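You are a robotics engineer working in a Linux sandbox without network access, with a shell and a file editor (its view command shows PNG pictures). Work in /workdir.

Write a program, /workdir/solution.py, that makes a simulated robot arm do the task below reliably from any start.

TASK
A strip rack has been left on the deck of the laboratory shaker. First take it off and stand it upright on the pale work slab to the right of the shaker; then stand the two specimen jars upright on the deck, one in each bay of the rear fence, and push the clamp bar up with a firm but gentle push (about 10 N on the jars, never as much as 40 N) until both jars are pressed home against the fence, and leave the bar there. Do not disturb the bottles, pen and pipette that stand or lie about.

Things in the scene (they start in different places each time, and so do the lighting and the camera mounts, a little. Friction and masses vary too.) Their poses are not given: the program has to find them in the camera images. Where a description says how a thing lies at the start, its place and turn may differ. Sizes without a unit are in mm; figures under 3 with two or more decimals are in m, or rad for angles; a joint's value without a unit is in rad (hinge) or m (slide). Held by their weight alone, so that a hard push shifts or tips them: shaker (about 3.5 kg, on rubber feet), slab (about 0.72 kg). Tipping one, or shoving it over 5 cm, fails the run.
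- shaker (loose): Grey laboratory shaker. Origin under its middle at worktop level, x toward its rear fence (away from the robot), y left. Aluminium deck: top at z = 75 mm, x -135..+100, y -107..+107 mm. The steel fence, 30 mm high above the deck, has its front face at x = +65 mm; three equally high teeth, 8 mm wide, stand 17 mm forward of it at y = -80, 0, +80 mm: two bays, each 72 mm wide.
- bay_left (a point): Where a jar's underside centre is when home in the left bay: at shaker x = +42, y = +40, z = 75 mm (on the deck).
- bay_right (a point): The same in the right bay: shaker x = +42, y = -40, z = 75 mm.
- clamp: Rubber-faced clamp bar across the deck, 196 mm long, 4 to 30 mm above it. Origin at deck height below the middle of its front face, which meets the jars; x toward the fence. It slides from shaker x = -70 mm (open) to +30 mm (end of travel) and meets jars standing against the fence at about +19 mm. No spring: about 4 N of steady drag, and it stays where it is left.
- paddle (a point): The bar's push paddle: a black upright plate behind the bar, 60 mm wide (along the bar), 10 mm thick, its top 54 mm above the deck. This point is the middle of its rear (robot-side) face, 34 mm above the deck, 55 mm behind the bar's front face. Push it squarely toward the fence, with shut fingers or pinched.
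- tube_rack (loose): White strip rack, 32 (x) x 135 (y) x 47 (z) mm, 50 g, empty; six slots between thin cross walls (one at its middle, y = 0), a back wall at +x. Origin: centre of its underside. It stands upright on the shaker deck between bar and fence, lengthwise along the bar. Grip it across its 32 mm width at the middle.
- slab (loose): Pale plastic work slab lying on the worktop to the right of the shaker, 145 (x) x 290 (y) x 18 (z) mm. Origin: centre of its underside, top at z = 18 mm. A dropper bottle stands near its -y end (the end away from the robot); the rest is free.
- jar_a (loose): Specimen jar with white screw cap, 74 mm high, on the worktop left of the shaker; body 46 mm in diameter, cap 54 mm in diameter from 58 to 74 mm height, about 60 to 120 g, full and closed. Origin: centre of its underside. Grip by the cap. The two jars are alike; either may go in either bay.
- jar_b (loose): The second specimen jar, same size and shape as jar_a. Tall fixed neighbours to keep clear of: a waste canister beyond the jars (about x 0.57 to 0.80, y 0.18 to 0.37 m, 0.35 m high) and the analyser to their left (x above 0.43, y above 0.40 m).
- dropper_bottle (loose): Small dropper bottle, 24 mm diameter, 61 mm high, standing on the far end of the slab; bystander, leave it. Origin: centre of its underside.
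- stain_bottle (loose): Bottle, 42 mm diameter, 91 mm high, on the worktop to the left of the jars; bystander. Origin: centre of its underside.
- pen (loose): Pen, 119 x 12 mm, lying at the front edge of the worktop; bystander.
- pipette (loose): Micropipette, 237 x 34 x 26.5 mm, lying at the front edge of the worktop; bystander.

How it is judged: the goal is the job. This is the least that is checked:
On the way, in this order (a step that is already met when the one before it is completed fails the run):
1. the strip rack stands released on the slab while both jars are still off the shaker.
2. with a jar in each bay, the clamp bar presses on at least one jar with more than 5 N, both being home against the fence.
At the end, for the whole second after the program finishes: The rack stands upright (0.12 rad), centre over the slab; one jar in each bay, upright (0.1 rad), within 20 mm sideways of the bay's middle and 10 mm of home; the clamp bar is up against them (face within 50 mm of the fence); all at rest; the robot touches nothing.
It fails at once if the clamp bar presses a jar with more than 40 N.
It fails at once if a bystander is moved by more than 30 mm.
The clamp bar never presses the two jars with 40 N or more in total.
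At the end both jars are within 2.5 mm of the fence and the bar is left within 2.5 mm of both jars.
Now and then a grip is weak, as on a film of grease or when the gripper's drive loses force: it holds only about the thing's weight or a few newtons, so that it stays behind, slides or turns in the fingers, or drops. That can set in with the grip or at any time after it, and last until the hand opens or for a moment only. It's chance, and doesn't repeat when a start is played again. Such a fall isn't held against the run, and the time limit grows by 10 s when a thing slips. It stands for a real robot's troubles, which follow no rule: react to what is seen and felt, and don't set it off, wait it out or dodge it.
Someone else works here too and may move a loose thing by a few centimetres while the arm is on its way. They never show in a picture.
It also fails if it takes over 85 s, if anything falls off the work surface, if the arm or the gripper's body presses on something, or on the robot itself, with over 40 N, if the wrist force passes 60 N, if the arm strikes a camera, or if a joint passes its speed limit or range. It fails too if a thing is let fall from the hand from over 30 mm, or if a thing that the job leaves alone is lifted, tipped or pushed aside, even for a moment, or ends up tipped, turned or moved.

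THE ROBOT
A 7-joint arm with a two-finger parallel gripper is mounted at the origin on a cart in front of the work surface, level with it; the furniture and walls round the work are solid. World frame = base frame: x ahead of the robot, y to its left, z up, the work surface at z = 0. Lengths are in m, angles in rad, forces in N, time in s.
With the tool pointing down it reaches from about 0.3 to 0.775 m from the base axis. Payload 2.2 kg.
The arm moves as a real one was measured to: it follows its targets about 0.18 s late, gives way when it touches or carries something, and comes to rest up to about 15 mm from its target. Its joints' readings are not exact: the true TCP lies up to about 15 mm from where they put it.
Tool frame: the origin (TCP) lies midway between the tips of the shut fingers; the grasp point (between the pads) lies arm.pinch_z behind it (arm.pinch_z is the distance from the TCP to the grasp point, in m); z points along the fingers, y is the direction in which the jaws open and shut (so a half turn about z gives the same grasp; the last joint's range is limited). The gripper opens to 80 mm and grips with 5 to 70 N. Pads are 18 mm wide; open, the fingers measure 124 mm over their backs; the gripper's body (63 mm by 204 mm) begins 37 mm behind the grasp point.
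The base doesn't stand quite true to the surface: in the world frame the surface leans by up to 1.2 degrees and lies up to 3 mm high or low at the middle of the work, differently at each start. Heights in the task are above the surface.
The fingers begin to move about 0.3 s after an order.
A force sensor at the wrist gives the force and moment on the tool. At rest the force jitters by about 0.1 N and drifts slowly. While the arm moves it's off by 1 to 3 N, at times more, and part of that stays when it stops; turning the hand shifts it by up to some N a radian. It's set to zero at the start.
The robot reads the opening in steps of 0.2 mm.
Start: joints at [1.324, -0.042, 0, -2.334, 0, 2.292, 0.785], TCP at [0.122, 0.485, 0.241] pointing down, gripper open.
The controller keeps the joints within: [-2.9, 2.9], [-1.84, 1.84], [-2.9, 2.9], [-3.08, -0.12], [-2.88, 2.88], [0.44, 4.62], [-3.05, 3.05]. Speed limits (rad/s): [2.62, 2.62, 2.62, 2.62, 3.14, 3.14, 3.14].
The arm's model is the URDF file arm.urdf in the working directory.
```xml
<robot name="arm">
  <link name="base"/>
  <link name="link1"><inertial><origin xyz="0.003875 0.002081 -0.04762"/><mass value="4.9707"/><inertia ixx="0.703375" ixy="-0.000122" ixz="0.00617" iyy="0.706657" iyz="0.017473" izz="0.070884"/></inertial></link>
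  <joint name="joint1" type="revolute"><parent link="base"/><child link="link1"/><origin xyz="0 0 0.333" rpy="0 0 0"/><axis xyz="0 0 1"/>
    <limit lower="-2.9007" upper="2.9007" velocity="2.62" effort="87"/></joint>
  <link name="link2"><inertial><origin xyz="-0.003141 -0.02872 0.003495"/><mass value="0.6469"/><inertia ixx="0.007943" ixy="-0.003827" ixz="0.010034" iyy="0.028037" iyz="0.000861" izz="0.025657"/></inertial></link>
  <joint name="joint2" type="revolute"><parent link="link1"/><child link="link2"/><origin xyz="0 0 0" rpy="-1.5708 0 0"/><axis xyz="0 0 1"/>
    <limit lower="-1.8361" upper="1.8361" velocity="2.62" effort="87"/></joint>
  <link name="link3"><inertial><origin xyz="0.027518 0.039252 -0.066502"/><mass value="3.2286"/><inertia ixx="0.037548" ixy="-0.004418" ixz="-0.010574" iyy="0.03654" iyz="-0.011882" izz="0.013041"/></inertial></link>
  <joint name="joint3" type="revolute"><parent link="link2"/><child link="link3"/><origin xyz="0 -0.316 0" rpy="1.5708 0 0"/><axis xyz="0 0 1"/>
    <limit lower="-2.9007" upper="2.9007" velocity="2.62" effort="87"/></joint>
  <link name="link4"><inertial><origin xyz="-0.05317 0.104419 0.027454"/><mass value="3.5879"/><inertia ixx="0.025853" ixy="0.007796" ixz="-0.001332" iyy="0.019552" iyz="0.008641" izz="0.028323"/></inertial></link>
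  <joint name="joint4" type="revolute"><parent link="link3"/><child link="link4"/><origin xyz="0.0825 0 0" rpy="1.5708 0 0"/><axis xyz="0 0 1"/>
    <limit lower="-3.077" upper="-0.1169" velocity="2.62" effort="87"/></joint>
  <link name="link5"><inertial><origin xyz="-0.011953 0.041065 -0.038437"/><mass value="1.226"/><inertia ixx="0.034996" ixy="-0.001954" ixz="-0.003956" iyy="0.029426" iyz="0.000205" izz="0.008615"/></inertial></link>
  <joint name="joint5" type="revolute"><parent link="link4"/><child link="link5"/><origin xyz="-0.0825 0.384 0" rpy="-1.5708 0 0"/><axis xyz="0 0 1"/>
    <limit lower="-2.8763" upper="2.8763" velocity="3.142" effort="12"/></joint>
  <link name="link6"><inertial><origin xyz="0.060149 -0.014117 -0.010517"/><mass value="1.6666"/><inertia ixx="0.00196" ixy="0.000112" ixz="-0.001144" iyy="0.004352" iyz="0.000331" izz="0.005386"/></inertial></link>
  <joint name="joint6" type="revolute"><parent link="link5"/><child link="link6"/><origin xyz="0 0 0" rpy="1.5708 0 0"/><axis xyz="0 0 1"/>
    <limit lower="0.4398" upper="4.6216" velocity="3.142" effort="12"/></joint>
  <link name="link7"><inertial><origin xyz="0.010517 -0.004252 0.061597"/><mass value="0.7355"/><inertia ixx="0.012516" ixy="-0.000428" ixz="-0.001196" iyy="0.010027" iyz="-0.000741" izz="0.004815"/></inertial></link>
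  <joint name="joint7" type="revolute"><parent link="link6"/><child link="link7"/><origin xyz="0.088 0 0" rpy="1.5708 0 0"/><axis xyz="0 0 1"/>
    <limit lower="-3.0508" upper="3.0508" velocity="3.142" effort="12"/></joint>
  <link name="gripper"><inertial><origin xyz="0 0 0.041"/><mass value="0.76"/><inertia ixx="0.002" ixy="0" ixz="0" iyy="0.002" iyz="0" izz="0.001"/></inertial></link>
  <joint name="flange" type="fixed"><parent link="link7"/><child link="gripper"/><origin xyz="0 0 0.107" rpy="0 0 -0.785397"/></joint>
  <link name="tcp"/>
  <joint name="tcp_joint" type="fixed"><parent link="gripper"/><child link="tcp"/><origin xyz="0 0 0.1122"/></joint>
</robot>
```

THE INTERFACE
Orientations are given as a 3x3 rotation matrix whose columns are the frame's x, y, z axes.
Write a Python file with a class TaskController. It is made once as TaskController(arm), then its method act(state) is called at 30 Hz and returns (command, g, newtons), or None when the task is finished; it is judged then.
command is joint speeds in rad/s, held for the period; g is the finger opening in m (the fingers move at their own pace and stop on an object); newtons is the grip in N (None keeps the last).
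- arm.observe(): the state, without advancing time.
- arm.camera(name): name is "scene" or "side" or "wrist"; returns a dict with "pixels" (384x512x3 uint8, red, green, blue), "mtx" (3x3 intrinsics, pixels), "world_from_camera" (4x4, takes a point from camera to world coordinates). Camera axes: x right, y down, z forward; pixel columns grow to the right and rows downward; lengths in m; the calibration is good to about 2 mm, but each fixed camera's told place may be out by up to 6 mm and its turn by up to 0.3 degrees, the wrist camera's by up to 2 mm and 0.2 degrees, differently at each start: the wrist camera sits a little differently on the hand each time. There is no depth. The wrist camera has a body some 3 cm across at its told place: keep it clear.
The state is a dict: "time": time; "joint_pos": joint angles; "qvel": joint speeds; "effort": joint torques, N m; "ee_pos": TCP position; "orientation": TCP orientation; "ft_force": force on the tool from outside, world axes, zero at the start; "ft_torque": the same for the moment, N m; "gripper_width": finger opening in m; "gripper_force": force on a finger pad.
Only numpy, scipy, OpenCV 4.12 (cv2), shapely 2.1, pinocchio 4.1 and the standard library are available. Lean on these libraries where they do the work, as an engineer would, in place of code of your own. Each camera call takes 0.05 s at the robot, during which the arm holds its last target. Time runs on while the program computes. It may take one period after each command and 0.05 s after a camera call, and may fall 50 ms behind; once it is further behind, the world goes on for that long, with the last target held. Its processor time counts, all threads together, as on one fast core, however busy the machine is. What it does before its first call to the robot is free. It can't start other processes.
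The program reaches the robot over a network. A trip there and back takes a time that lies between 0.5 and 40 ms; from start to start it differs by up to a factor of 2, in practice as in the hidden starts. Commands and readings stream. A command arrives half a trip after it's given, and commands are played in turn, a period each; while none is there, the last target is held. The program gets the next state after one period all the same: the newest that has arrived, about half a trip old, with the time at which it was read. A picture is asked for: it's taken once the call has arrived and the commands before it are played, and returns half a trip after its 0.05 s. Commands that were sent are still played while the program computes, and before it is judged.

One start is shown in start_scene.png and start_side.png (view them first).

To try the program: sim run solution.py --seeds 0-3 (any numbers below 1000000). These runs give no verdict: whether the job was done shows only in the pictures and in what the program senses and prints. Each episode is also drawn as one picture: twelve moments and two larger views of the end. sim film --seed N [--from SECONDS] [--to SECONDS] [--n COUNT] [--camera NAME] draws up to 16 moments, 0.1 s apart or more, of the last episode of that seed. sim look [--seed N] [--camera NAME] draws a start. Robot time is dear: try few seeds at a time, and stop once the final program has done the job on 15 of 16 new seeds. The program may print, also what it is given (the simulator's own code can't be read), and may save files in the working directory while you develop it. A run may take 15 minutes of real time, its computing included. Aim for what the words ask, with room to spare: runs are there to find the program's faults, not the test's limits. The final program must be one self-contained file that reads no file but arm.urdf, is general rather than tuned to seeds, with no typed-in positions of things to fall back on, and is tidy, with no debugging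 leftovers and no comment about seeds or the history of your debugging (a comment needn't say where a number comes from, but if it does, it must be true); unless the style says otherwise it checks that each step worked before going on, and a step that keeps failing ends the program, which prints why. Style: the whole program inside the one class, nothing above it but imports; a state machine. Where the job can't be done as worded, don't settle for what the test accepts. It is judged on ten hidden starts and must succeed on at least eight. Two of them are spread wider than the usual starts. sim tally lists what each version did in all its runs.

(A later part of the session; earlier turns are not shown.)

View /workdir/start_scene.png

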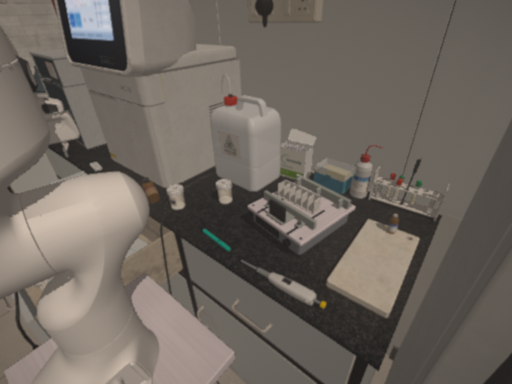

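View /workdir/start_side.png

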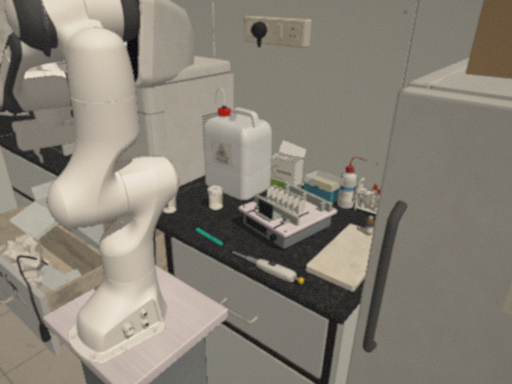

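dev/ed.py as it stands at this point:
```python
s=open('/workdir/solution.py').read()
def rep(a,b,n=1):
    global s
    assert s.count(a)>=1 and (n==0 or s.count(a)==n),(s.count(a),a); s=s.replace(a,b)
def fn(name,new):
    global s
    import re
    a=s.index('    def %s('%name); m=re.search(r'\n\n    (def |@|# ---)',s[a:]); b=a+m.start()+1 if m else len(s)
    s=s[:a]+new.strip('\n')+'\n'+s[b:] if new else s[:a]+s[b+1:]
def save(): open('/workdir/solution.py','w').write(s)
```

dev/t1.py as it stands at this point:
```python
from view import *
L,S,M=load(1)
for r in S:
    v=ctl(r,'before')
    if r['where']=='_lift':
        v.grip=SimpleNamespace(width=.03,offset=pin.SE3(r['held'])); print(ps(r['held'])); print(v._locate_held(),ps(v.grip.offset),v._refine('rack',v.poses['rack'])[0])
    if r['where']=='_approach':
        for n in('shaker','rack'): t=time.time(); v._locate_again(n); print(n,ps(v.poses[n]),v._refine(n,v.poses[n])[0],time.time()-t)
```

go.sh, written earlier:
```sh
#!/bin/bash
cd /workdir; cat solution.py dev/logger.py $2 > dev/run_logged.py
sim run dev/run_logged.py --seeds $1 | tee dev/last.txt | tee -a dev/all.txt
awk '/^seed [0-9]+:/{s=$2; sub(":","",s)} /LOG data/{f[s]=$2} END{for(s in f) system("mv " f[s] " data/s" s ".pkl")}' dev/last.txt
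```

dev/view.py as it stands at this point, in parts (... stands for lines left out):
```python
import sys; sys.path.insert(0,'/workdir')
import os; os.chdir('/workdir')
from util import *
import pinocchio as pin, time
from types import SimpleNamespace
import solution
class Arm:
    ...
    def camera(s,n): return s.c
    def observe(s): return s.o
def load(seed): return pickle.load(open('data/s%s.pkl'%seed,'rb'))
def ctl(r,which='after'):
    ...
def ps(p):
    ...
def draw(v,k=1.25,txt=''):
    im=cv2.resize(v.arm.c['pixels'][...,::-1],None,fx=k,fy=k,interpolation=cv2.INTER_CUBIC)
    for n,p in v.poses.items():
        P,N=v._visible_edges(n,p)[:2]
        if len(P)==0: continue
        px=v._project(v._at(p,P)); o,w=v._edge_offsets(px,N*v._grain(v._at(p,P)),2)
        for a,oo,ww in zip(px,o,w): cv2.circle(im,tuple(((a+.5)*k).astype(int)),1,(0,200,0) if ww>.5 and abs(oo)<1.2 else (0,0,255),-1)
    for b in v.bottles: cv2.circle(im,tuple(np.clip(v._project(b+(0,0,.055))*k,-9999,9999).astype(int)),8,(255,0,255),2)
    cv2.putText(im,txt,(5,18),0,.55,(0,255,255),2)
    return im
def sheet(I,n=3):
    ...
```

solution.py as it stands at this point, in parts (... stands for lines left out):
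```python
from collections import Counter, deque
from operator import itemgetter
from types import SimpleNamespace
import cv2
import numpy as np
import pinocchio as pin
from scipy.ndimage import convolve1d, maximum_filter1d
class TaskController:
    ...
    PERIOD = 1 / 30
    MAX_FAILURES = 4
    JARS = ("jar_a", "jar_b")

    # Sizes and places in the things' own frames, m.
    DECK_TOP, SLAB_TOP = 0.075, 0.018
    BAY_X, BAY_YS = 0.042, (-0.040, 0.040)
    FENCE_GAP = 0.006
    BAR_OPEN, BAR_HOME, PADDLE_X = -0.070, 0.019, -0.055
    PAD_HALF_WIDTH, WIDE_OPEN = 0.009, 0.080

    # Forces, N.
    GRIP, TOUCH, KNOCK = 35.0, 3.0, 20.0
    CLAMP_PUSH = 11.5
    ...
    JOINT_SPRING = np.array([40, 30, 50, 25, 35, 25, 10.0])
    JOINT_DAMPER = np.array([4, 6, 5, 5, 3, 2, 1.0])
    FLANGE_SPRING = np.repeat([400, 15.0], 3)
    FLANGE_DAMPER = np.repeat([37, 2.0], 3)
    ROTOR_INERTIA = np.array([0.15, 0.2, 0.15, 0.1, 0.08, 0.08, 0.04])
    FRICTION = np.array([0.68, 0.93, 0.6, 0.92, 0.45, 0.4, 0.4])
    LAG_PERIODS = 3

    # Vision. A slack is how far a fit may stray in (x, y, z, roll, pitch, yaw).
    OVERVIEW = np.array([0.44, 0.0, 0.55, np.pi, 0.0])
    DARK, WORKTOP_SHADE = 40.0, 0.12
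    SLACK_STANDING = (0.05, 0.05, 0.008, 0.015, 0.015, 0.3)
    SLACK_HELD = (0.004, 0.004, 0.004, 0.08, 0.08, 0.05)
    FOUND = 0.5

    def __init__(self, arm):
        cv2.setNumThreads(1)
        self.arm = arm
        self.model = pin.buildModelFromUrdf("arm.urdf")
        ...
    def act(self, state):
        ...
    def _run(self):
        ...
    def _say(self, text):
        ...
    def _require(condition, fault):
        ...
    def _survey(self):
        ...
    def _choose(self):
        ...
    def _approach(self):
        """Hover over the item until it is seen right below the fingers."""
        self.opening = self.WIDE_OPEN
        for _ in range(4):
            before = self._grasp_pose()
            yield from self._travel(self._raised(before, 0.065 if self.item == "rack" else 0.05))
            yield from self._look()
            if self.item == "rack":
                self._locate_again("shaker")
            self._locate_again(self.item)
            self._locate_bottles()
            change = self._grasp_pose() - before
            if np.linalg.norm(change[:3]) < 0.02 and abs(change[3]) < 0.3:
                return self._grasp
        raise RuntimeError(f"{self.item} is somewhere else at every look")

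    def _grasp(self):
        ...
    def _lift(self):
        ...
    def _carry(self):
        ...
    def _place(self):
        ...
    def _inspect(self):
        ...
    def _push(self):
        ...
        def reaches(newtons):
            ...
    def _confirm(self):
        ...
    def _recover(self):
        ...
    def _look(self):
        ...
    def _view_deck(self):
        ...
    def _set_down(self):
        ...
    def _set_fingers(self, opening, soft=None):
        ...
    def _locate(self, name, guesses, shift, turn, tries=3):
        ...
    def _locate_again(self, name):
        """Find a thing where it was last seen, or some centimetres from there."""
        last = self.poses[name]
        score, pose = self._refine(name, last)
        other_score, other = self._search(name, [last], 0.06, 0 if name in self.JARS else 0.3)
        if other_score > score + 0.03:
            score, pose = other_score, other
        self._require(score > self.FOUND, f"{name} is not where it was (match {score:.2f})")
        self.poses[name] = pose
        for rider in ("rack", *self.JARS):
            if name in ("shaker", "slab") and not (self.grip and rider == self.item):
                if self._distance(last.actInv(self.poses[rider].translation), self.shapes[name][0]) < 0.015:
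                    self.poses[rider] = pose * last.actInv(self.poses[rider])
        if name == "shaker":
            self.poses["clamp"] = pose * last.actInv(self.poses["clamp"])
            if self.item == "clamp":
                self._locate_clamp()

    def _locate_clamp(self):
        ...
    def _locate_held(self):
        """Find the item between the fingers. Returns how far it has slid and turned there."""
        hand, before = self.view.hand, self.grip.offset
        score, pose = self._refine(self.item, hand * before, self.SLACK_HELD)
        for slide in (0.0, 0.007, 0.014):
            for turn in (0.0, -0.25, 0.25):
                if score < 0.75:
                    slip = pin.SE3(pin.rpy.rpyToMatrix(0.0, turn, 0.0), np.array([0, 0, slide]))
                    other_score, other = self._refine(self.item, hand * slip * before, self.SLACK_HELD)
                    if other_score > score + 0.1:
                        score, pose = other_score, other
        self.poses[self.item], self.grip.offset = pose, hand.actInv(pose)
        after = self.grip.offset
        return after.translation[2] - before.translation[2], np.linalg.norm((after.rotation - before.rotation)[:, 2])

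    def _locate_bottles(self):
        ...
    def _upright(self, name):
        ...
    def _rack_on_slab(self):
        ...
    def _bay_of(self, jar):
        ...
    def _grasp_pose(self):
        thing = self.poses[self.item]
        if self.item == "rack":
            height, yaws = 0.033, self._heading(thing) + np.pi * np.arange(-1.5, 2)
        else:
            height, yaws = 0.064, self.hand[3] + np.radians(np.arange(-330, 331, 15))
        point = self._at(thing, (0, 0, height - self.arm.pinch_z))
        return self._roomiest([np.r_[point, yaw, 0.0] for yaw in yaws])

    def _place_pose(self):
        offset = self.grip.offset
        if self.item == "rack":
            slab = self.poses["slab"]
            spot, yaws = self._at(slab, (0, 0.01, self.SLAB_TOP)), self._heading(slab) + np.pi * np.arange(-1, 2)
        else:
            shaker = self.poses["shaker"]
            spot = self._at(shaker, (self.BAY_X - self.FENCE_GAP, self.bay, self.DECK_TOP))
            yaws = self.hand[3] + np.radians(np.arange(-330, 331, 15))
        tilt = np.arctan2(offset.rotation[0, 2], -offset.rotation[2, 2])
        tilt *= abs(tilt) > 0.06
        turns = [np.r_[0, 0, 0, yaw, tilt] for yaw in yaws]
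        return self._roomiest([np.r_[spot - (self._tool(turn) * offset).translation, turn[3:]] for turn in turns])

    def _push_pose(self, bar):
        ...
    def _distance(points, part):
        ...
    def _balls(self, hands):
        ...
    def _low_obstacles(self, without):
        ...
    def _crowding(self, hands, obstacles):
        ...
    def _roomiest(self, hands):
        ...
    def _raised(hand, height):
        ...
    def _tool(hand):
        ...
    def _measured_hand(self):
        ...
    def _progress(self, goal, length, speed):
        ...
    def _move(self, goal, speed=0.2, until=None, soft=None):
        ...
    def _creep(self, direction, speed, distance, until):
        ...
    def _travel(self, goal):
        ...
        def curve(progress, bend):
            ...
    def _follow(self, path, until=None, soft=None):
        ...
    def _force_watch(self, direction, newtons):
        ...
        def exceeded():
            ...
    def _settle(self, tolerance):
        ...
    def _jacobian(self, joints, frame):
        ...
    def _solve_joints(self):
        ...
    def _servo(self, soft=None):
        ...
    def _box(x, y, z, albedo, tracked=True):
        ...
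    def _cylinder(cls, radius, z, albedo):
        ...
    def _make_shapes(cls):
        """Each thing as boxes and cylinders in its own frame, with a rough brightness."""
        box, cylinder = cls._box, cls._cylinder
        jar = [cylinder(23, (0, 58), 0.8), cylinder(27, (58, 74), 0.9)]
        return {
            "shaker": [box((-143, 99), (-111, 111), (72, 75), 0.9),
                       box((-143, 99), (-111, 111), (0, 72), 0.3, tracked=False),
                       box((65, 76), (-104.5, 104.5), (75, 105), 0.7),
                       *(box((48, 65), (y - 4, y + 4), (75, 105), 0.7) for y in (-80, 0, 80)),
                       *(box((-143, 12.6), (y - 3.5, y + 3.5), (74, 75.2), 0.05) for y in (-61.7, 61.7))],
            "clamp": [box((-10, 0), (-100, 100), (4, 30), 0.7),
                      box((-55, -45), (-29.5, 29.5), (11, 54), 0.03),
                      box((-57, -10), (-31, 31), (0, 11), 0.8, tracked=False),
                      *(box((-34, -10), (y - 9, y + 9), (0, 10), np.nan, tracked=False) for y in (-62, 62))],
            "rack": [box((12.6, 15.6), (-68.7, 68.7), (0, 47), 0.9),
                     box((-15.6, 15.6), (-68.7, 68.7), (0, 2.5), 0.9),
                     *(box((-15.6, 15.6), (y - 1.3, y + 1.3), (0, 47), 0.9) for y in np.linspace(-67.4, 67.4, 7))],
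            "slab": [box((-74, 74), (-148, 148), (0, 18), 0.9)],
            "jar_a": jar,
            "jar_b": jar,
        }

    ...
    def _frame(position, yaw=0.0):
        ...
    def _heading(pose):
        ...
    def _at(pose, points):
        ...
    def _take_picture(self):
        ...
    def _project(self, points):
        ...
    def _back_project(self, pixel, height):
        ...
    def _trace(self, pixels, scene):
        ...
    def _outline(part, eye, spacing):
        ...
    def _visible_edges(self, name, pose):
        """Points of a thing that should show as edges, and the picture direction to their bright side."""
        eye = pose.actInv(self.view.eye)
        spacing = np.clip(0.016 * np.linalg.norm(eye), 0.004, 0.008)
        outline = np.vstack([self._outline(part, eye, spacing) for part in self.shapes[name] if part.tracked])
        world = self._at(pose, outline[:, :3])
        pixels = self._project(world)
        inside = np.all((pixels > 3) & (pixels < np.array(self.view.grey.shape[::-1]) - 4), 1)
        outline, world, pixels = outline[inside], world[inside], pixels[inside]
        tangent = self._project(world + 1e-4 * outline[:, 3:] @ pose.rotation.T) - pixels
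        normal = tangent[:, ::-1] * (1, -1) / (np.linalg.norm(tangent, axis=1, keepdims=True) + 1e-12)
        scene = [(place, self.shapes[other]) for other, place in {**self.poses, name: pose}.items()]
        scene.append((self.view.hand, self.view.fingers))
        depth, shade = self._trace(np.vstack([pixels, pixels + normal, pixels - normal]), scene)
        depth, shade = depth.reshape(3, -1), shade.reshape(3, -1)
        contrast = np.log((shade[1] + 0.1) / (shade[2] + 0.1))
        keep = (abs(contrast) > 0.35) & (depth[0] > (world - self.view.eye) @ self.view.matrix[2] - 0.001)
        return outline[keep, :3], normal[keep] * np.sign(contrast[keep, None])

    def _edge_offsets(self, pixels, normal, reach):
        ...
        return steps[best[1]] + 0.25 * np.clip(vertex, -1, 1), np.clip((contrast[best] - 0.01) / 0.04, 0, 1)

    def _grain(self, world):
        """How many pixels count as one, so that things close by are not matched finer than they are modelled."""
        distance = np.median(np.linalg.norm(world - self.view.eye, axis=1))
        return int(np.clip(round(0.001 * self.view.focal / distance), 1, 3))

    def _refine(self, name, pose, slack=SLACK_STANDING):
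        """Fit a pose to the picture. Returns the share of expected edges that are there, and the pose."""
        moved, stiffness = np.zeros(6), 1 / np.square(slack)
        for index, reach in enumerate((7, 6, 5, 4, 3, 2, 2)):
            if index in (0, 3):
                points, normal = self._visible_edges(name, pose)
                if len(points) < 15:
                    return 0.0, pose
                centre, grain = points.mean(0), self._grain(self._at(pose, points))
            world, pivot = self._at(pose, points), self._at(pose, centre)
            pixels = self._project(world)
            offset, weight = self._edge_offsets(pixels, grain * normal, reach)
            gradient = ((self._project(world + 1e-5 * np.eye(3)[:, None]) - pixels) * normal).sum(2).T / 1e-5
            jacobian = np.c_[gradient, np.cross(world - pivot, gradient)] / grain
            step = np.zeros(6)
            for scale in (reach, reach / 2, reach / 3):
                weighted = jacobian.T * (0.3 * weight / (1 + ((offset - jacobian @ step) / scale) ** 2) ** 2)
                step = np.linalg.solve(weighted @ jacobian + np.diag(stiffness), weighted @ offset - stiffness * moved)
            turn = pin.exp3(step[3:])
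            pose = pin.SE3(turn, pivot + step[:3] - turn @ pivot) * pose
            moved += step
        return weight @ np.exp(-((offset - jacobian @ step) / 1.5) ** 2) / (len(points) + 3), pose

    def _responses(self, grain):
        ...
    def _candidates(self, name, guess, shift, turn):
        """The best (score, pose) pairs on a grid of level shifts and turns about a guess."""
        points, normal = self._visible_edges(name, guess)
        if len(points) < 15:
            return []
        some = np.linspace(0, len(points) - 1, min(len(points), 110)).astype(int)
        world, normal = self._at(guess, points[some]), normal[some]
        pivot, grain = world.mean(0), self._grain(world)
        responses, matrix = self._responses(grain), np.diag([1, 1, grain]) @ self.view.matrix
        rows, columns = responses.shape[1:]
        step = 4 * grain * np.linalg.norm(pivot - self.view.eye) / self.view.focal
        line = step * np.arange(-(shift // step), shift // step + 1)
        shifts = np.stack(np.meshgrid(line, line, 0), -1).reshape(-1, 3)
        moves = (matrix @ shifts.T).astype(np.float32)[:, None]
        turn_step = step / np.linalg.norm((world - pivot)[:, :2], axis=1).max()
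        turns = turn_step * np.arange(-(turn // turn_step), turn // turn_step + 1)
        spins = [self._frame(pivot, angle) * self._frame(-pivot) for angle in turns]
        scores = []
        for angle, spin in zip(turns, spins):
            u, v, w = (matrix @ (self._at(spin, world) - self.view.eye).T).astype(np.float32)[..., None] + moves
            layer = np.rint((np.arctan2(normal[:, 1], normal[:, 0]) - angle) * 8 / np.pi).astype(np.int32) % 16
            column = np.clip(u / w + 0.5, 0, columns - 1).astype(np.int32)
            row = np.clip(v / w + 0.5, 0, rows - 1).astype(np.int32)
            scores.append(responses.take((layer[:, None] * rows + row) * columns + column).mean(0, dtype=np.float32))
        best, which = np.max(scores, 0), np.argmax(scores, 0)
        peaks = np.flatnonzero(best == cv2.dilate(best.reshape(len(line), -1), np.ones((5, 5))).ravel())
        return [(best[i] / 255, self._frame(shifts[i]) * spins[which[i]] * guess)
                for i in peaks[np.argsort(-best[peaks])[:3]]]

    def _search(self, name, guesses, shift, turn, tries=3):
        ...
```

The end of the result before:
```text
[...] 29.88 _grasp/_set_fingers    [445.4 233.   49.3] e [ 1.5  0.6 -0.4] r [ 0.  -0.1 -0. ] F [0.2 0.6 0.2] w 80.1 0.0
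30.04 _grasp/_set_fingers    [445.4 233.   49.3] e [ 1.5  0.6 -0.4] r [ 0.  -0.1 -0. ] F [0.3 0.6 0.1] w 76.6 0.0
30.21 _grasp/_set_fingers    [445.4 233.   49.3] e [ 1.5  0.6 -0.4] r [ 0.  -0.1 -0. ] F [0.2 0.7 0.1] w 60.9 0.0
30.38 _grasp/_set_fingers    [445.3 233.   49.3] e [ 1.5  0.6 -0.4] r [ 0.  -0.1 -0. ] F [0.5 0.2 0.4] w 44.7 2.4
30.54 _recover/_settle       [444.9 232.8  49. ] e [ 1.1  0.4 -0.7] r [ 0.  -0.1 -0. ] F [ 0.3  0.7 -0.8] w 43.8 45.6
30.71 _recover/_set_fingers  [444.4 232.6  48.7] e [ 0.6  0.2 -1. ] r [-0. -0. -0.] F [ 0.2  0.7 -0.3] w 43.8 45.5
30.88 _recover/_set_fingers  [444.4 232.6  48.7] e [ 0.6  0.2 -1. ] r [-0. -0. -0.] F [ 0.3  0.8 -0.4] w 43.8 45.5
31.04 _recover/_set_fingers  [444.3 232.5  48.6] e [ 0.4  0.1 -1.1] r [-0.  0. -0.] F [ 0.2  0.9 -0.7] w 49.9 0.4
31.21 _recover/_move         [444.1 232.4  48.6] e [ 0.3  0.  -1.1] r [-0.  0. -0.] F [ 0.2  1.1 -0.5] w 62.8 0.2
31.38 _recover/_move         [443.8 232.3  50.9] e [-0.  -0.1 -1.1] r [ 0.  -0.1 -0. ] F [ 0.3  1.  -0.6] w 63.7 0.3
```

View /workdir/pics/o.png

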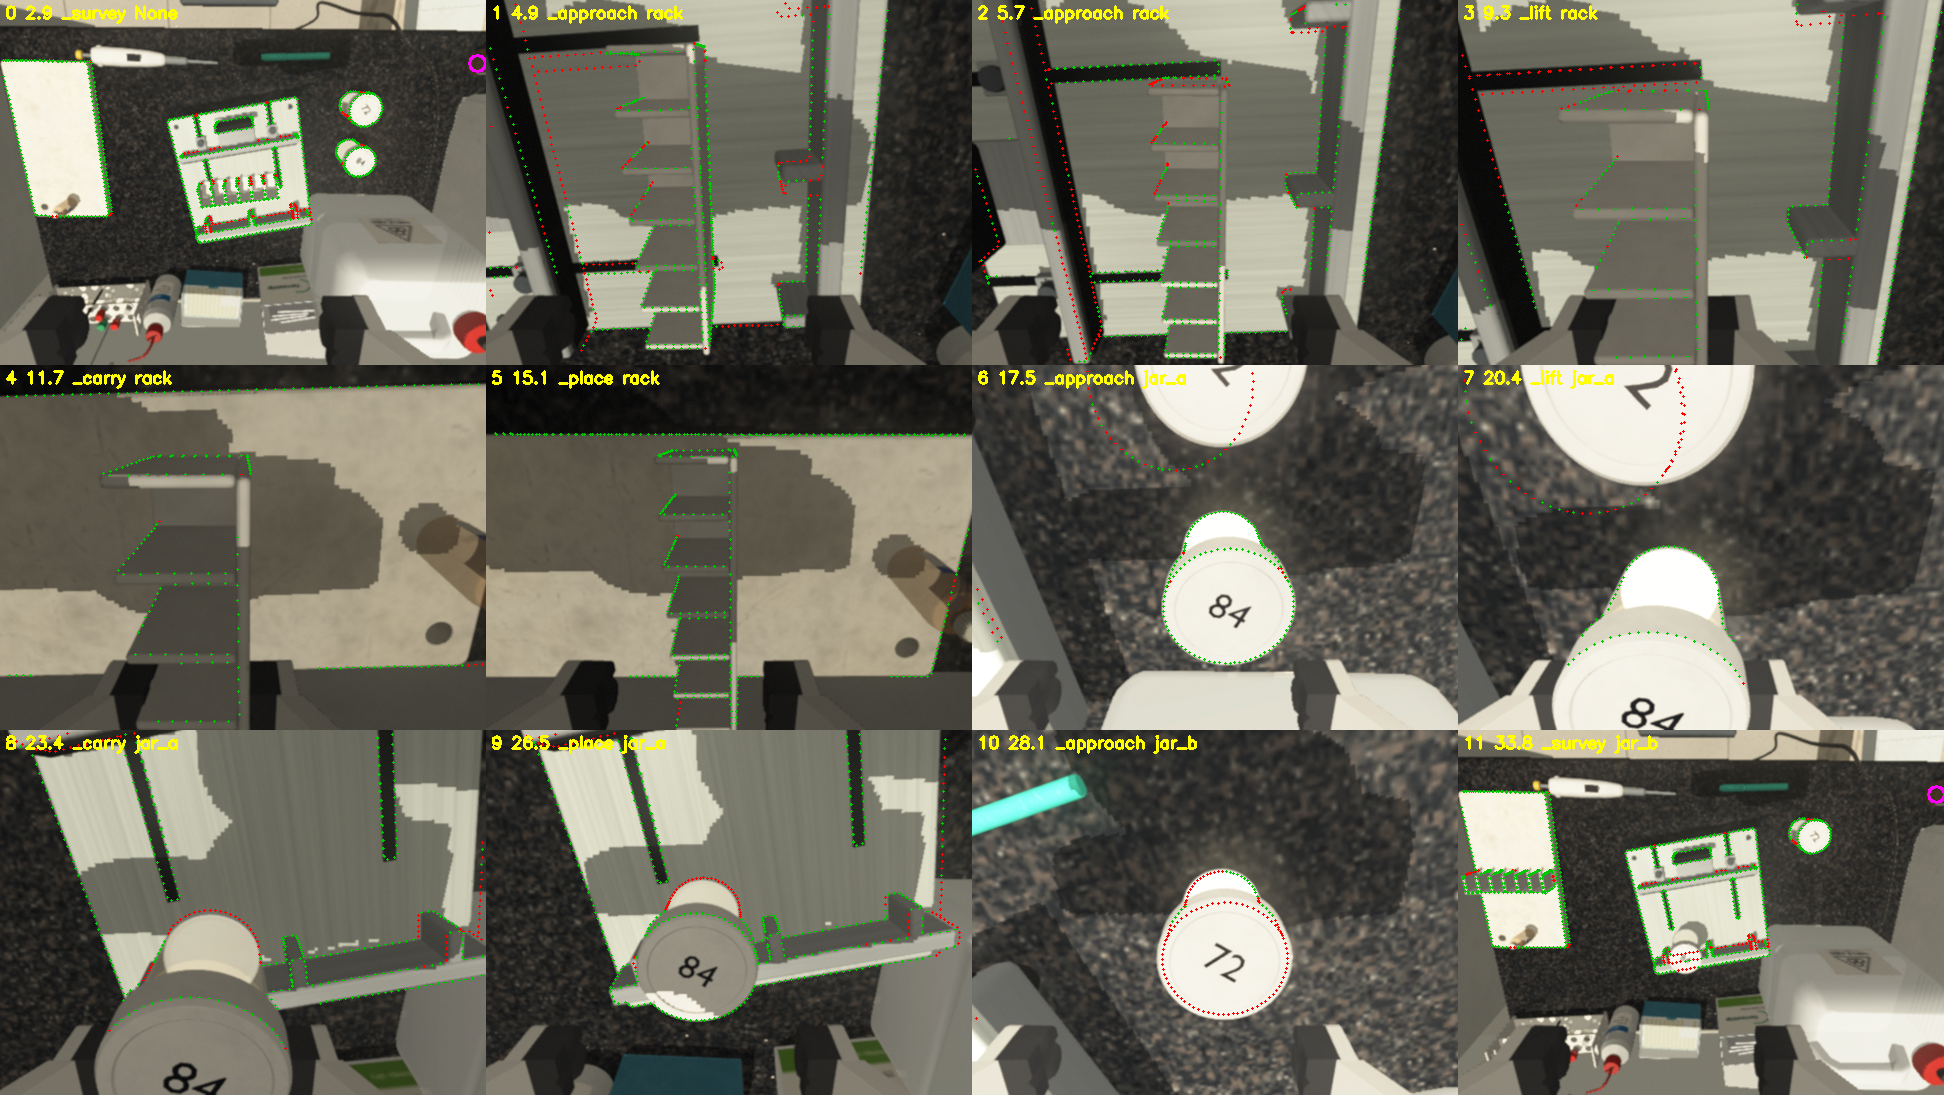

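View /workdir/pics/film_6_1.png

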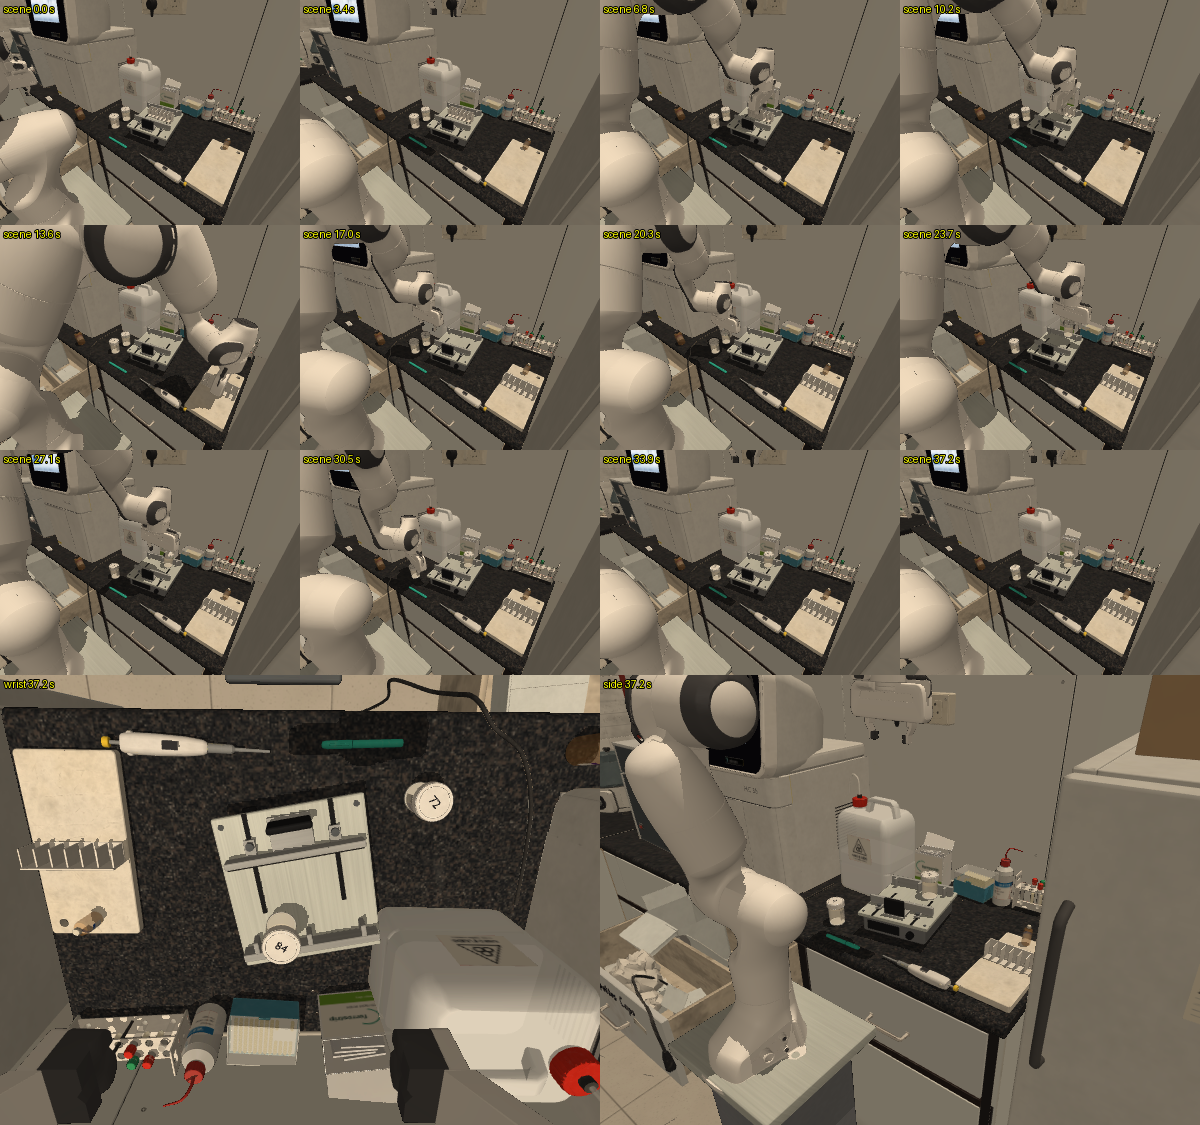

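```bash
cd /workdir/dev; cat > t2.py <<'E'
from view import *
L,S,M=load(1); I=[]
for i,n in((10,'jar_b'),(6,'jar_a'),(7,'jar_a'),(9,'jar_a')):
    v=ctl(S[i]); p=v.poses[n]
    for k in range(4):
        sc,p=v._refine(n,p); print(i,round(sc,2),ps(p))
    v.poses={**v.poses,n:p}; I.append(draw(v,3.4)[440:,480:1250])
sheet(I,2)
E
python3 t2.py
```

View /workdir/pics/o.png

```text
10 0.86 [444.5 231.6  -4.4] [ -0.2  -1.5 -10.5]
10 0.9 [443.  232.5  -0.8] [-0.3 -1.8 -0.9]
10 0.92 [440.9 232.6   4.2] [-0.4 -2.2 -4.3]
10 0.93 [440.9 232.6   4.5] [-0.4 -2.3 -4.1]
6 0.93 [529.9 233.8   3.3] [-1.1 -0.8  9.6]
6 0.94 [529.9 233.7   3.7] [-1.3 -0.9  9.7]
6 0.94 [529.9 233.6   3.7] [-1.3 -0.9  9.9]
6 0.93 [529.9 233.6   3.7] [-1.3 -0.9 10. ]
7 0.91 [525.9 231.7  22.6] [-1.4 -0.9 11.2]
7 0.92 [525.5 231.7  23.5] [-1.6 -1.1 13.3]
7 0.92 [525.3 231.8  24.3] [-1.7 -1.2 14.5]
7 0.92 [525.2 231.8  24.7] [-1.8 -1.3 15.2]
9 0.62 [617.   -3.8  78.8] [-1.8 -0.4  5.4]
9 0.62 [617.   -3.9  78.8] [-1.9 -0.4  5. ]
9 0.62 [617.   -4.   78.8] [-1.9 -0.4  4.8]
9 0.62 [617.1  -4.1  78.8] [-2.  -0.4  4.7]
```

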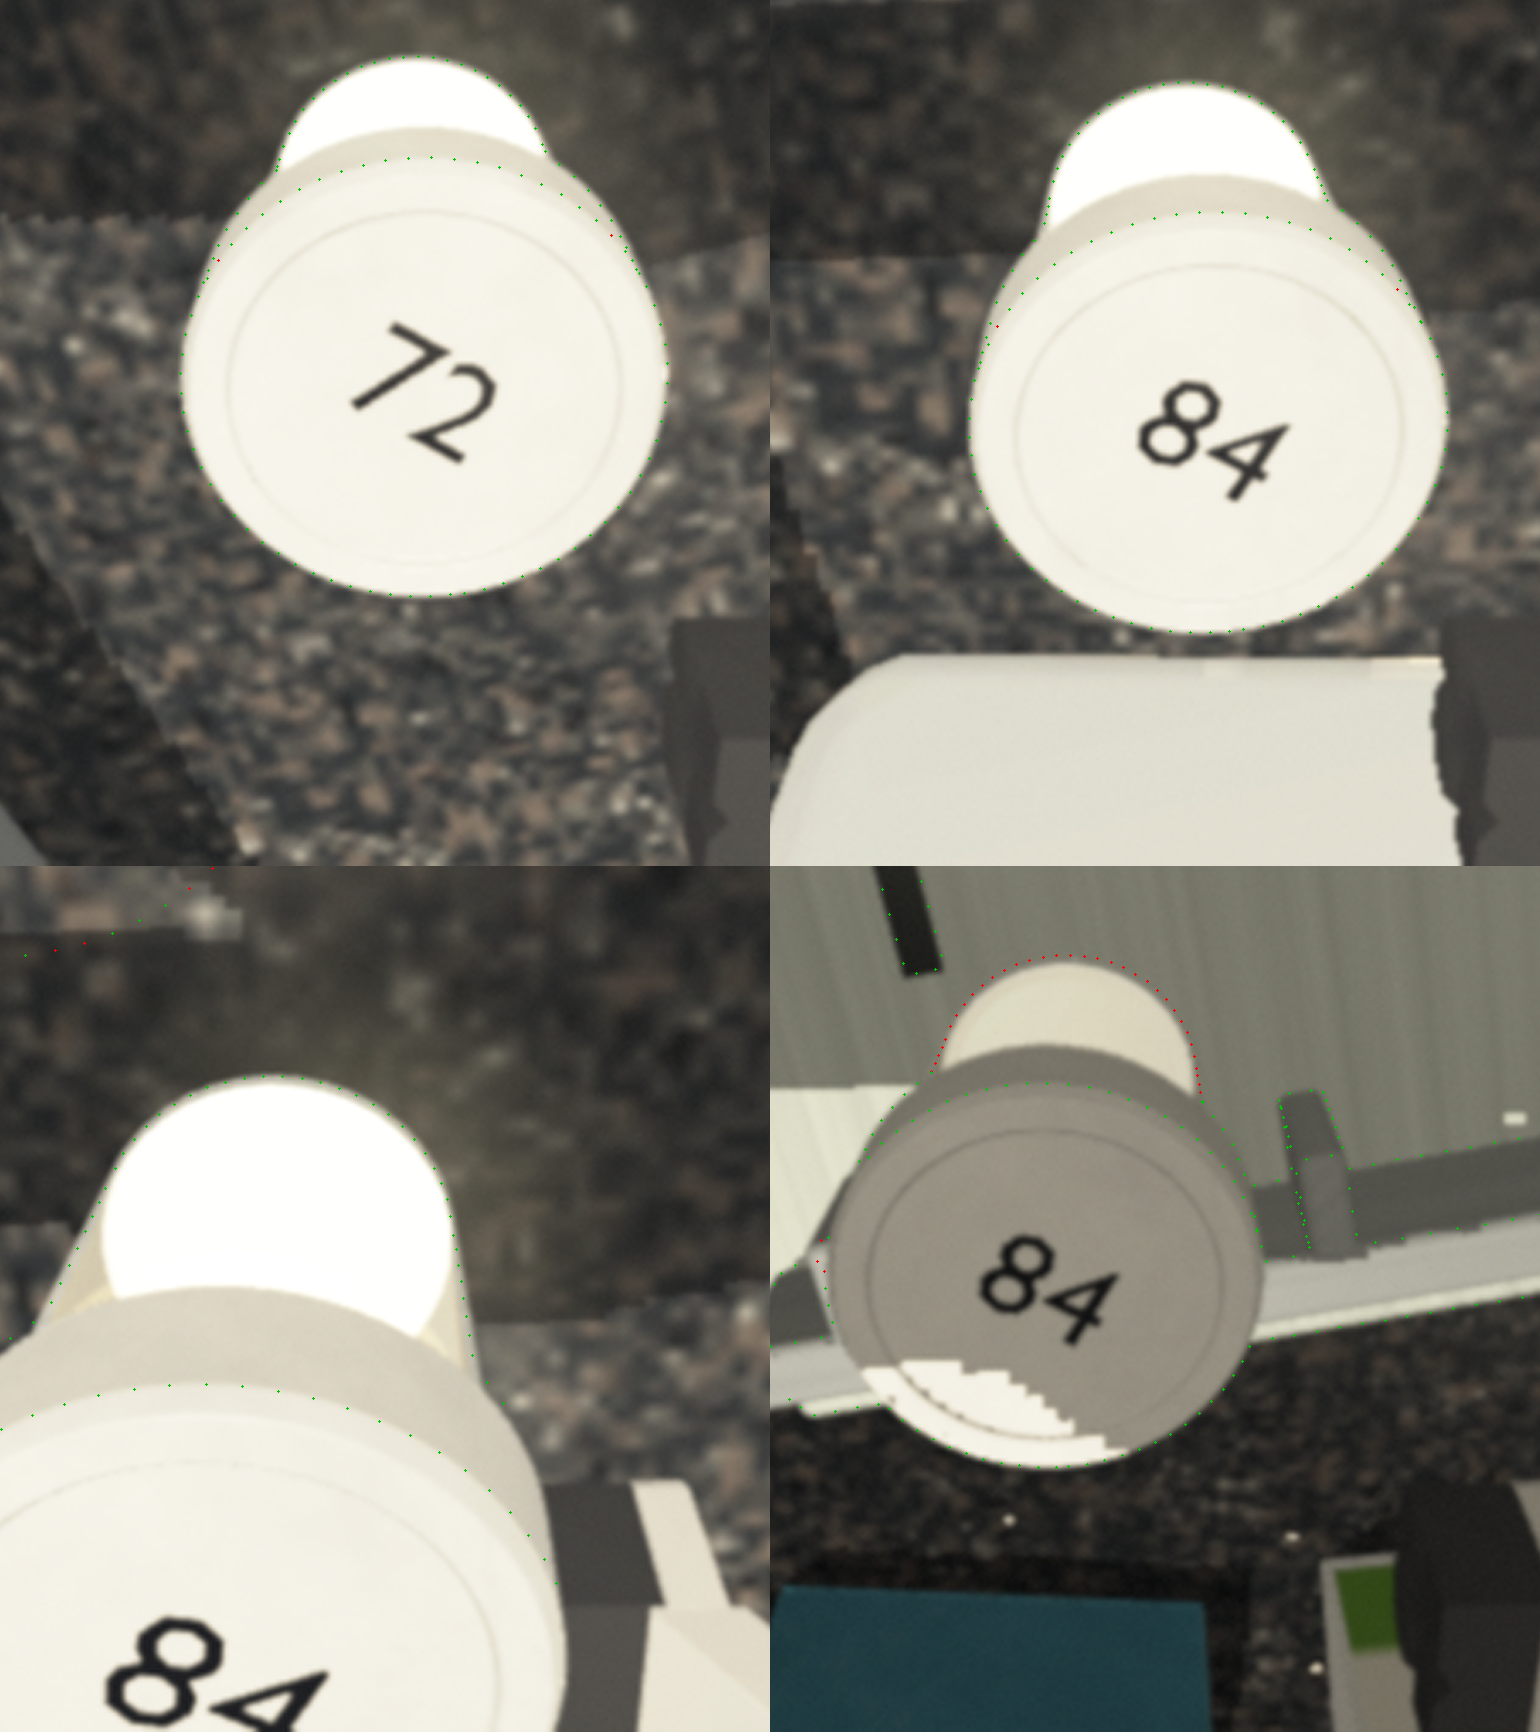

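```bash
cd /workdir; f=$(sim film --seed 1 --from 28 --to 32 --n 12 --camera wrist | grep -o '/workdir.*png'); cp $f pics/f.png
```

View /workdir/pics/f.png

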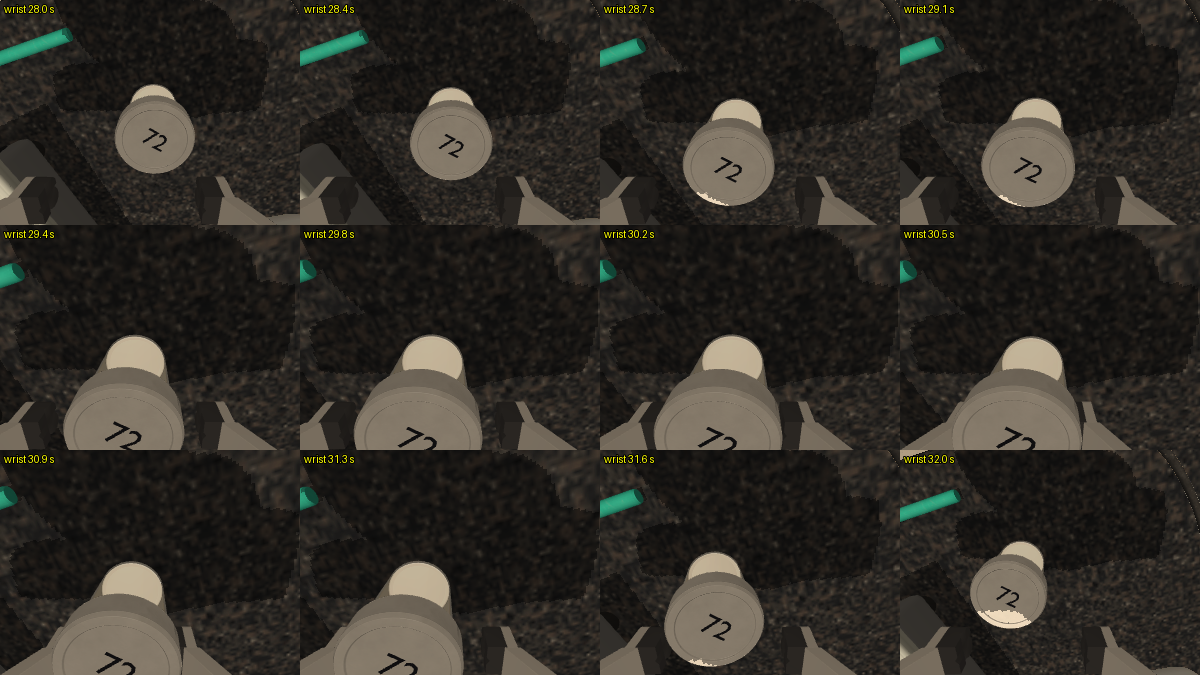

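```bash
cd /workdir/dev; python3 - <<'E'
from ed import *
rep("cylinder(23, (0, 58), 0.8)","cylinder(22.5, (0, 58), 1.8)")
rep('''        """Points of a thing that should show as edges, and the picture direction to their bright side."""''','''        """Points of a thing that should show as edges, the direction to their bright side, and their least contrast."""''')
rep("return outline[keep, :3], normal[keep] * np.sign(contrast[keep, None])","contrast = contrast[keep]\n        return outline[keep, :3], normal[keep] * np.sign(contrast[:, None]), np.where(abs(contrast) > 1.1, 0.14, 0.04)")
fn('_edge_offsets','''
    def _edge_offsets(self, pixels, normal, expected, reach):
        """Distance along each normal to the likeliest dark-to-bright step, and a weight for it."""
        steps = np.arange(-reach - 1, reach + 1.1, 0.5)
        probes = (pixels[:, None] + steps[:, None] * normal[:, None]).astype(np.float32)
        grey = cv2.remap(self.view.grey, probes, None, cv2.INTER_CUBIC, borderMode=cv2.BORDER_REPLICATE)
        slope = grey[:, 2:] - grey[:, :-2]
        before, here, after, steps = slope[:, :-2], slope[:, 1:-1], slope[:, 2:], steps[2:-2]
        rise = np.where((here >= before) & (here > after), np.maximum(here, 0), 0)
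        best = np.arange(len(pixels)), (np.sqrt(rise) * np.exp(-(steps / reach) ** 2)).argmax(1)
        vertex = (before - after)[best] / np.minimum((before - 2 * here + after)[best], -1e-6)
        contrast = rise[best] / (grey[:, 2:-2][best] + self.DARK)
        return steps[best[1]] + 0.25 * np.clip(vertex, -1, 1), np.clip(1.5 * contrast / expected - 0.5, 0, 1)
''')
rep("points, normal = self._visible_edges(name, pose)","points, normal, expected = self._visible_edges(name, pose)")
rep("points, normal = self._visible_edges(name, guess)","points, normal, _ = self._visible_edges(name, guess)")
rep("grain * normal, reach)","grain * normal, expected, reach)")
rep("(0.3 * weight /","(weight /")
rep("SLACK_STANDING = (0.05, 0.05, 0.008, 0.015, 0.015, 0.3)","SLACK_STANDING = (0.03, 0.03, 0.006, 0.008, 0.008, 0.05)")
rep("SLACK_HELD = (0.004, 0.004, 0.004, 0.08, 0.08, 0.05)","SLACK_HELD = (0.003, 0.003, 0.003, 0.04, 0.04, 0.03)")
rep("height, yaws = 0.064,","height, yaws = 0.066,")
rep('''        other_score, other = self._search(name, [last], 0.06, 0 if name in self.JARS else 0.3)
''','''        levels = [self._frame((0, 0, rise)) * last for rise in (-0.007, 0.0, 0.007)]
        other_score, other = self._search(name, levels, 0.06, 0 if name in self.JARS else 0.25, tries=4)
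''')
rep("(0, 0.01, self.SLAB_TOP)","(0, 0.03, self.SLAB_TOP)")
rep("box((-143, 99), (-111, 111)","box((-141.5, 98.5), (-110, 110)",2)
rep("box((-143, 12.6), (y - 3.5, y + 3.5), (74, 75.2), 0.05) for y in (-61.7, 61.7)","box((-141.5, 13), (y - 3.5, y + 3.5), (74, 75.2), 0.05) for y in (-61, 61)")
rep("(-104.5, 104.5)","(-103.5, 103.5)")
save()
E
sed -i 's/P,N=v._visible_edges(n,p)\[:2\]/P,N,E=v._visible_edges(n,p)/; s/v._at(p,P)),2)/v._at(p,P)),E,2)/' view.py
cat > t1.py <<'E'
from view import *
L,S,M=load(sys.argv[1])
for i,r in enumerate(S):
    v=ctl(r,'before'); t=time.time(); v._travel=lambda *a:iter(()); v._look=lambda:iter(())
    names=list(dict.fromkeys(f[0] for f in r['fits']))
    try:
      if r['where']=='_survey': list(v._survey())
      else:
        if r['held'] is not None: v.grip=SimpleNamespace(width=.03,offset=pin.SE3(r['held']))
        for n in names:
            if v.grip and n==v.item: print('   held',np.round(v._locate_held(),4),ps(v.grip.offset))
            elif n!='clamp': v._locate_again(n)
    except RuntimeError as e: print('ERR',e)
    print(i,r['where'],'%.2f s'%(time.time()-t))
    for n in names:
        if n in v.poses: print('    ',n,'%.2f'%v._refine(n,v.poses[n])[0],ps(v.poses[n]))
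E
python3 t1.py 1 | head -64
```

```text
0 _survey 0.23 s
     shaker 0.81 [584.8  15.4  -5.4] [-0.6 -0.2  9.9]
     clamp 0.83 [513.9   5.8  69.3] [-0.6 -0.1  9.9]
     slab 0.93 [ 519.1 -333.5    5.2] [-0.2  0.6 88.9]
     rack 0.75 [583.5   3.2  67.7] [-0.7 -0.2  7.2]
     jar_a 0.87 [537.4 217.   -2.7] [-0.3 -0.1 -0. ]
     jar_b 0.79 [447.3 215.   -3. ] [-0.2 -0.2 -0. ]
1 _approach 0.17 s
     shaker 0.87 [569.6  28.    4.2] [-0.9 -0.6 11. ]
     rack 0.90 [568.6  15.1  75.1] [-1.3 -0.9  8.5]
2 _approach 0.14 s
     shaker 0.86 [570.6  29.3   3.8] [-0.2 -0.8 11.3]
     rack 0.88 [569.1  15.2  75.5] [-1.1  0.2  8.2]
   held [0.0012 0.0121] [-0.1 -1.5 24.9] [179.   -0.3  89.8]
3 _lift 0.01 s
     rack 0.82 [567.3  17.   95.7] [-1.   0.3  8.4]
   held [-0.0004  0.0019] [-0.2 -1.4 24.5] [178.9  -0.4  89.8]
4 _carry 0.09 s
     rack 0.93 [ 510.  -334.2   63.6] [-1.2  0.3 -0.9]
     slab 0.96 [ 504.1 -317.4    3.3] [ 0.2  0.8 90.2]
5 _place 0.14 s
     slab 0.95 [ 504.8 -318.2    3.1] [ 0.4  1.5 90.1]
     rack 0.94 [ 509.1 -319.6   19.7] [-2.   0.9  0.6]
6 _approach 0.03 s
     jar_a 0.89 [529.2 234.1   3.8] [-0.7 -0.6 -1. ]
   held [-0.0027  0.006 ] [ 3.1 -2.5 52.2] [178.8   0.5 173.9]
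7 _lift 0.01 s
     jar_a 0.79 [525.7 231.7  21.3] [-1.2 -0.5  6.3]
   held [-0.002   0.0469] [ 0.6 -5.2 50.7] [176.7   2.6 174. ]
8 _carry 0.08 s
     jar_a 0.82 [614.7  -6.1 118.3] [-3.2 -2.5  6.2]
     shaker 0.84 [573.   29.4   2.2] [ 0.1 -0.7 11.4]
9 _place 0.09 s
     shaker 0.81 [573.7  28.7   1.9] [ 0.2 -0.8 11.3]
     jar_a 0.88 [617.3  -3.7  78.5] [-1.7 -0.4  6.2]
10 _approach 0.03 s
     jar_b 0.91 [439.8 232.9   4.6] [-0.2 -1.3 -8.4]
11 _survey 0.18 s
     shaker 0.82 [584.6  15.5  -5. ] [-0.6 -0.1  9.9]
     clamp 0.81 [514.    5.8  69.1] [-0.6 -0.  10. ]
     slab 0.93 [ 519.1 -333.5    5.2] [-0.2  0.7 88.9]
     rack 0.85 [ 523.4 -334.3   22.1] [-0.7 -0.2 -0.2]
     jar_a 0.88 [627.3 -15.5  73. ] [-0.6 -0.2  9.9]
     jar_b 0.78 [440.5 198.4  -3.2] [-0.1 -0.1 -0. ]
12 _survey 0.19 s
     shaker 0.82 [584.6  15.3  -5.1] [-0.6 -0.1  9.9]
     clamp 0.83 [514.    5.8  68.7] [-0.6 -0.  10. ]
     slab 0.93 [ 518.9 -333.7    4.9] [-0.2  0.6 88.9]
     rack 0.85 [ 523.1 -334.2   21.8] [-0.7 -0.2 -0.4]
     jar_a 0.88 [627.1 -15.6  73.2] [-0.7 -0.1  9.9]
     jar_b 0.79 [440.7 198.4  -3.8] [-0.1 -0.2 -0. ]
13 _survey 0.18 s
     shaker 0.82 [584.6  15.3  -5.1] [-0.6 -0.1  9.9]
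     clamp 0.82 [514.5   5.6  67.2] [-0.6 -0.  10. ]
     slab 0.93 [ 518.9 -333.7    4.9] [-0.2  0.6 88.9]
     rack 0.85 [ 523.4 -334.9   21. ] [-0.6 -0.2 -0.4]
     jar_a 0.88 [627.1 -15.6  73.3] [-0.6 -0.1  9.9]
     jar_b 0.79 [440.7 198.5  -3.9] [-0.1 -0.2 -0. ]
14 _survey 0.19 s
     shaker 0.82 [584.6  15.3  -5.1] [-0.6 -0.1  9.9]
     clamp 0.83 [514.3   5.7  67.6] [-0.6 -0.  10. ]
     slab 0.93 [ 518.9 -333.7    4.9] [-0.2  0.6 88.9]
     rack 0.85 [ 523.1 -334.3   21.8] [-0.7 -0.2 -0.4]
     jar_a 0.88 [627.2 -15.5  73.2] [-0.6 -0.1  9.9]
```

```bash
cd /workdir/dev; python3 - <<'E'
from ed import *
rep("SLACK_HELD = (0.003, 0.003, 0.003, 0.04, 0.04, 0.03)","SLACK_HELD = (0.003, 0.0005, 0.003, 0.002, 0.02, 0.005)")
rep("A slack is how far a fit may stray in (x, y, z, roll, pitch, yaw).","A slack is how far a fit may stray along and about x, y, z: world axes, or the hand's if held.")
rep("def _refine(self, name, pose, slack=SLACK_STANDING):","def _refine(self, name, pose, held=False):")
rep("        moved, stiffness = np.zeros(6), 1 / np.square(slack)\n","""        axes = np.kron(np.eye(2), self.view.hand.rotation if held else np.eye(3))
        stiffness = axes / np.square(self.SLACK_HELD if held else self.SLACK_STANDING) @ axes.T
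        moved = np.zeros(6)
""")
rep("+ np.diag(stiffness), weighted @ offset - stiffness * moved)","+ stiffness, weighted @ offset - stiffness @ moved)")
rep("before, self.SLACK_HELD)","before, held=True)",2)
rep("FENCE_GAP = 0.006","FENCE_GAP = 0.007")
rep("np.linalg.norm(change[:3]) < 0.02 ","np.linalg.norm(change[:3]) < 0.028 ")
save()
E
python3 t1.py 1 | grep held; ./go.sh 1-4
```

```text
   held [0.0012 0.0106] [-0.1 -1.4 24.9] [179.1  -0.2  89.9]
   held [-0.0004  0.001 ] [-0.2 -1.3 24.5] [179.   -0.3  89.8]
   held [-0.0044  0.0094] [ 3.4 -1.5 50.6] [179.1   1.  173.8]
   held [0.0005 0.0203] [ 0.2 -2.7 53.2] [178.6   1.9 174. ]
seed 1: ran (60.77 s, 1.88 s of it while the program computed)
  peaks (forces smoothed over 0.04 s; joint_speed as a share of its limit): {'wrist_N': 19.47, 'joint_speed': 0.73}
  printed:
     13.8 s  rack placed
     25.1 s  jar_a placed
     35.0 s  jar_b placed
     45.3 s  bar pressed with 11.2 N beyond its drag of 4.3 N
     47.1 s  confirm failed: jars and bar are [-2.6  0.9  3.5] mm short of home
     57.4 s  bar pressed with 13.3 N beyond its drag of 3.0 N
     59.2 s  done: jars and bar are seen [0.8 0.3 1.6] mm from home
    LOG data/r16339424.pkl
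seed 2: ran (49.02 s, 1.5 s of it while the program computed)
  peaks (forces smoothed over 0.04 s; joint_speed as a share of its limit): {'wrist_N': 15.95, 'joint_speed': 0.73}; upsets: ['jar_a was moved 19 mm at 15.3 s']
  printed:
     13.9 s  rack placed
     24.7 s  jar_b placed
     35.5 s  jar_a placed
     45.7 s  bar pressed with 10.9 N beyond its drag of 4.2 N
     47.4 s  done: jars and bar are seen [-0.2  1.4  2.3] mm from home
    LOG data/r16328840.pkl
seed 3: ran (63.97 s, 2.31 s of it while the program computed)
  peaks (forces smoothed over 0.04 s; joint_speed as a share of its limit): {'wrist_N': 19.62, 'joint_speed': 0.73}; upsets: ['jar_a was moved 25 mm at 6.2 s']
  printed:
     14.1 s  rack placed
     25.4 s  jar_a placed
     37.8 s  jar_b placed
     48.5 s  bar pressed with 10.9 N beyond its drag of 4.0 N
     50.2 s  confirm failed: jars and bar are [2.7 5.  2.8] mm short of home
     60.6 s  bar pressed with 12.4 N beyond its drag of 3.0 N
     62.4 s  done: jars and bar are seen [1.3 1.4 2.1] mm from home
    LOG data/r16343601.pkl
seed 4: ran (96.3 s, 3.46 s of it while the program computed)
  peaks (forces smoothed over 0.04 s; joint_speed as a share of its limit): {'wrist_N': 19.66, 'joint_speed': 0.73}
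  printed:
      9.2 s  carry failed: rack slipped out of the fingers
     23.7 s  rack placed
     34.8 s  jar_a placed
     46.9 s  jar_b placed
     57.2 s  bar pressed with 11.5 N beyond its drag of 4.4 N
     59.0 s  confirm failed: jars and bar are [-1.   1.6  3.2] mm short of home
     69.1 s  bar pressed with 13.3 N beyond its drag of 3.0 N
     70.8 s  confirm failed: jars and bar are [0.7 3.5 1.4] mm short of home
     81.1 s  bar pressed with 13.4 N beyond its drag of 3.0 N
     82.8 s  confirm failed: jars and bar are [0.  3.4 1. ] mm short of home
    LOG data/r16384714.pkl
    LOG data/r16384714.pkl
    LOG data/r16384714.pkl
     93.0 s  bar pressed with 13.0 N beyond its drag of 3.0 N
     94.7 s  confirm failed: jars and bar are [-0.   3.2  1.2] mm short of home
     94.7 s  giving up, as confirm keeps failing
    LOG data/r16384714.pkl
seed 1 drawn, picture: /workdir/pics/film_10_1.png
seed 2 drawn, picture: /workdir/pics/film_10_2.png
seed 3 drawn, picture: /workdir/pics/film_10_3.png
seed 4 drawn, picture: /workdir/pics/film_10_4.png
4 run
```

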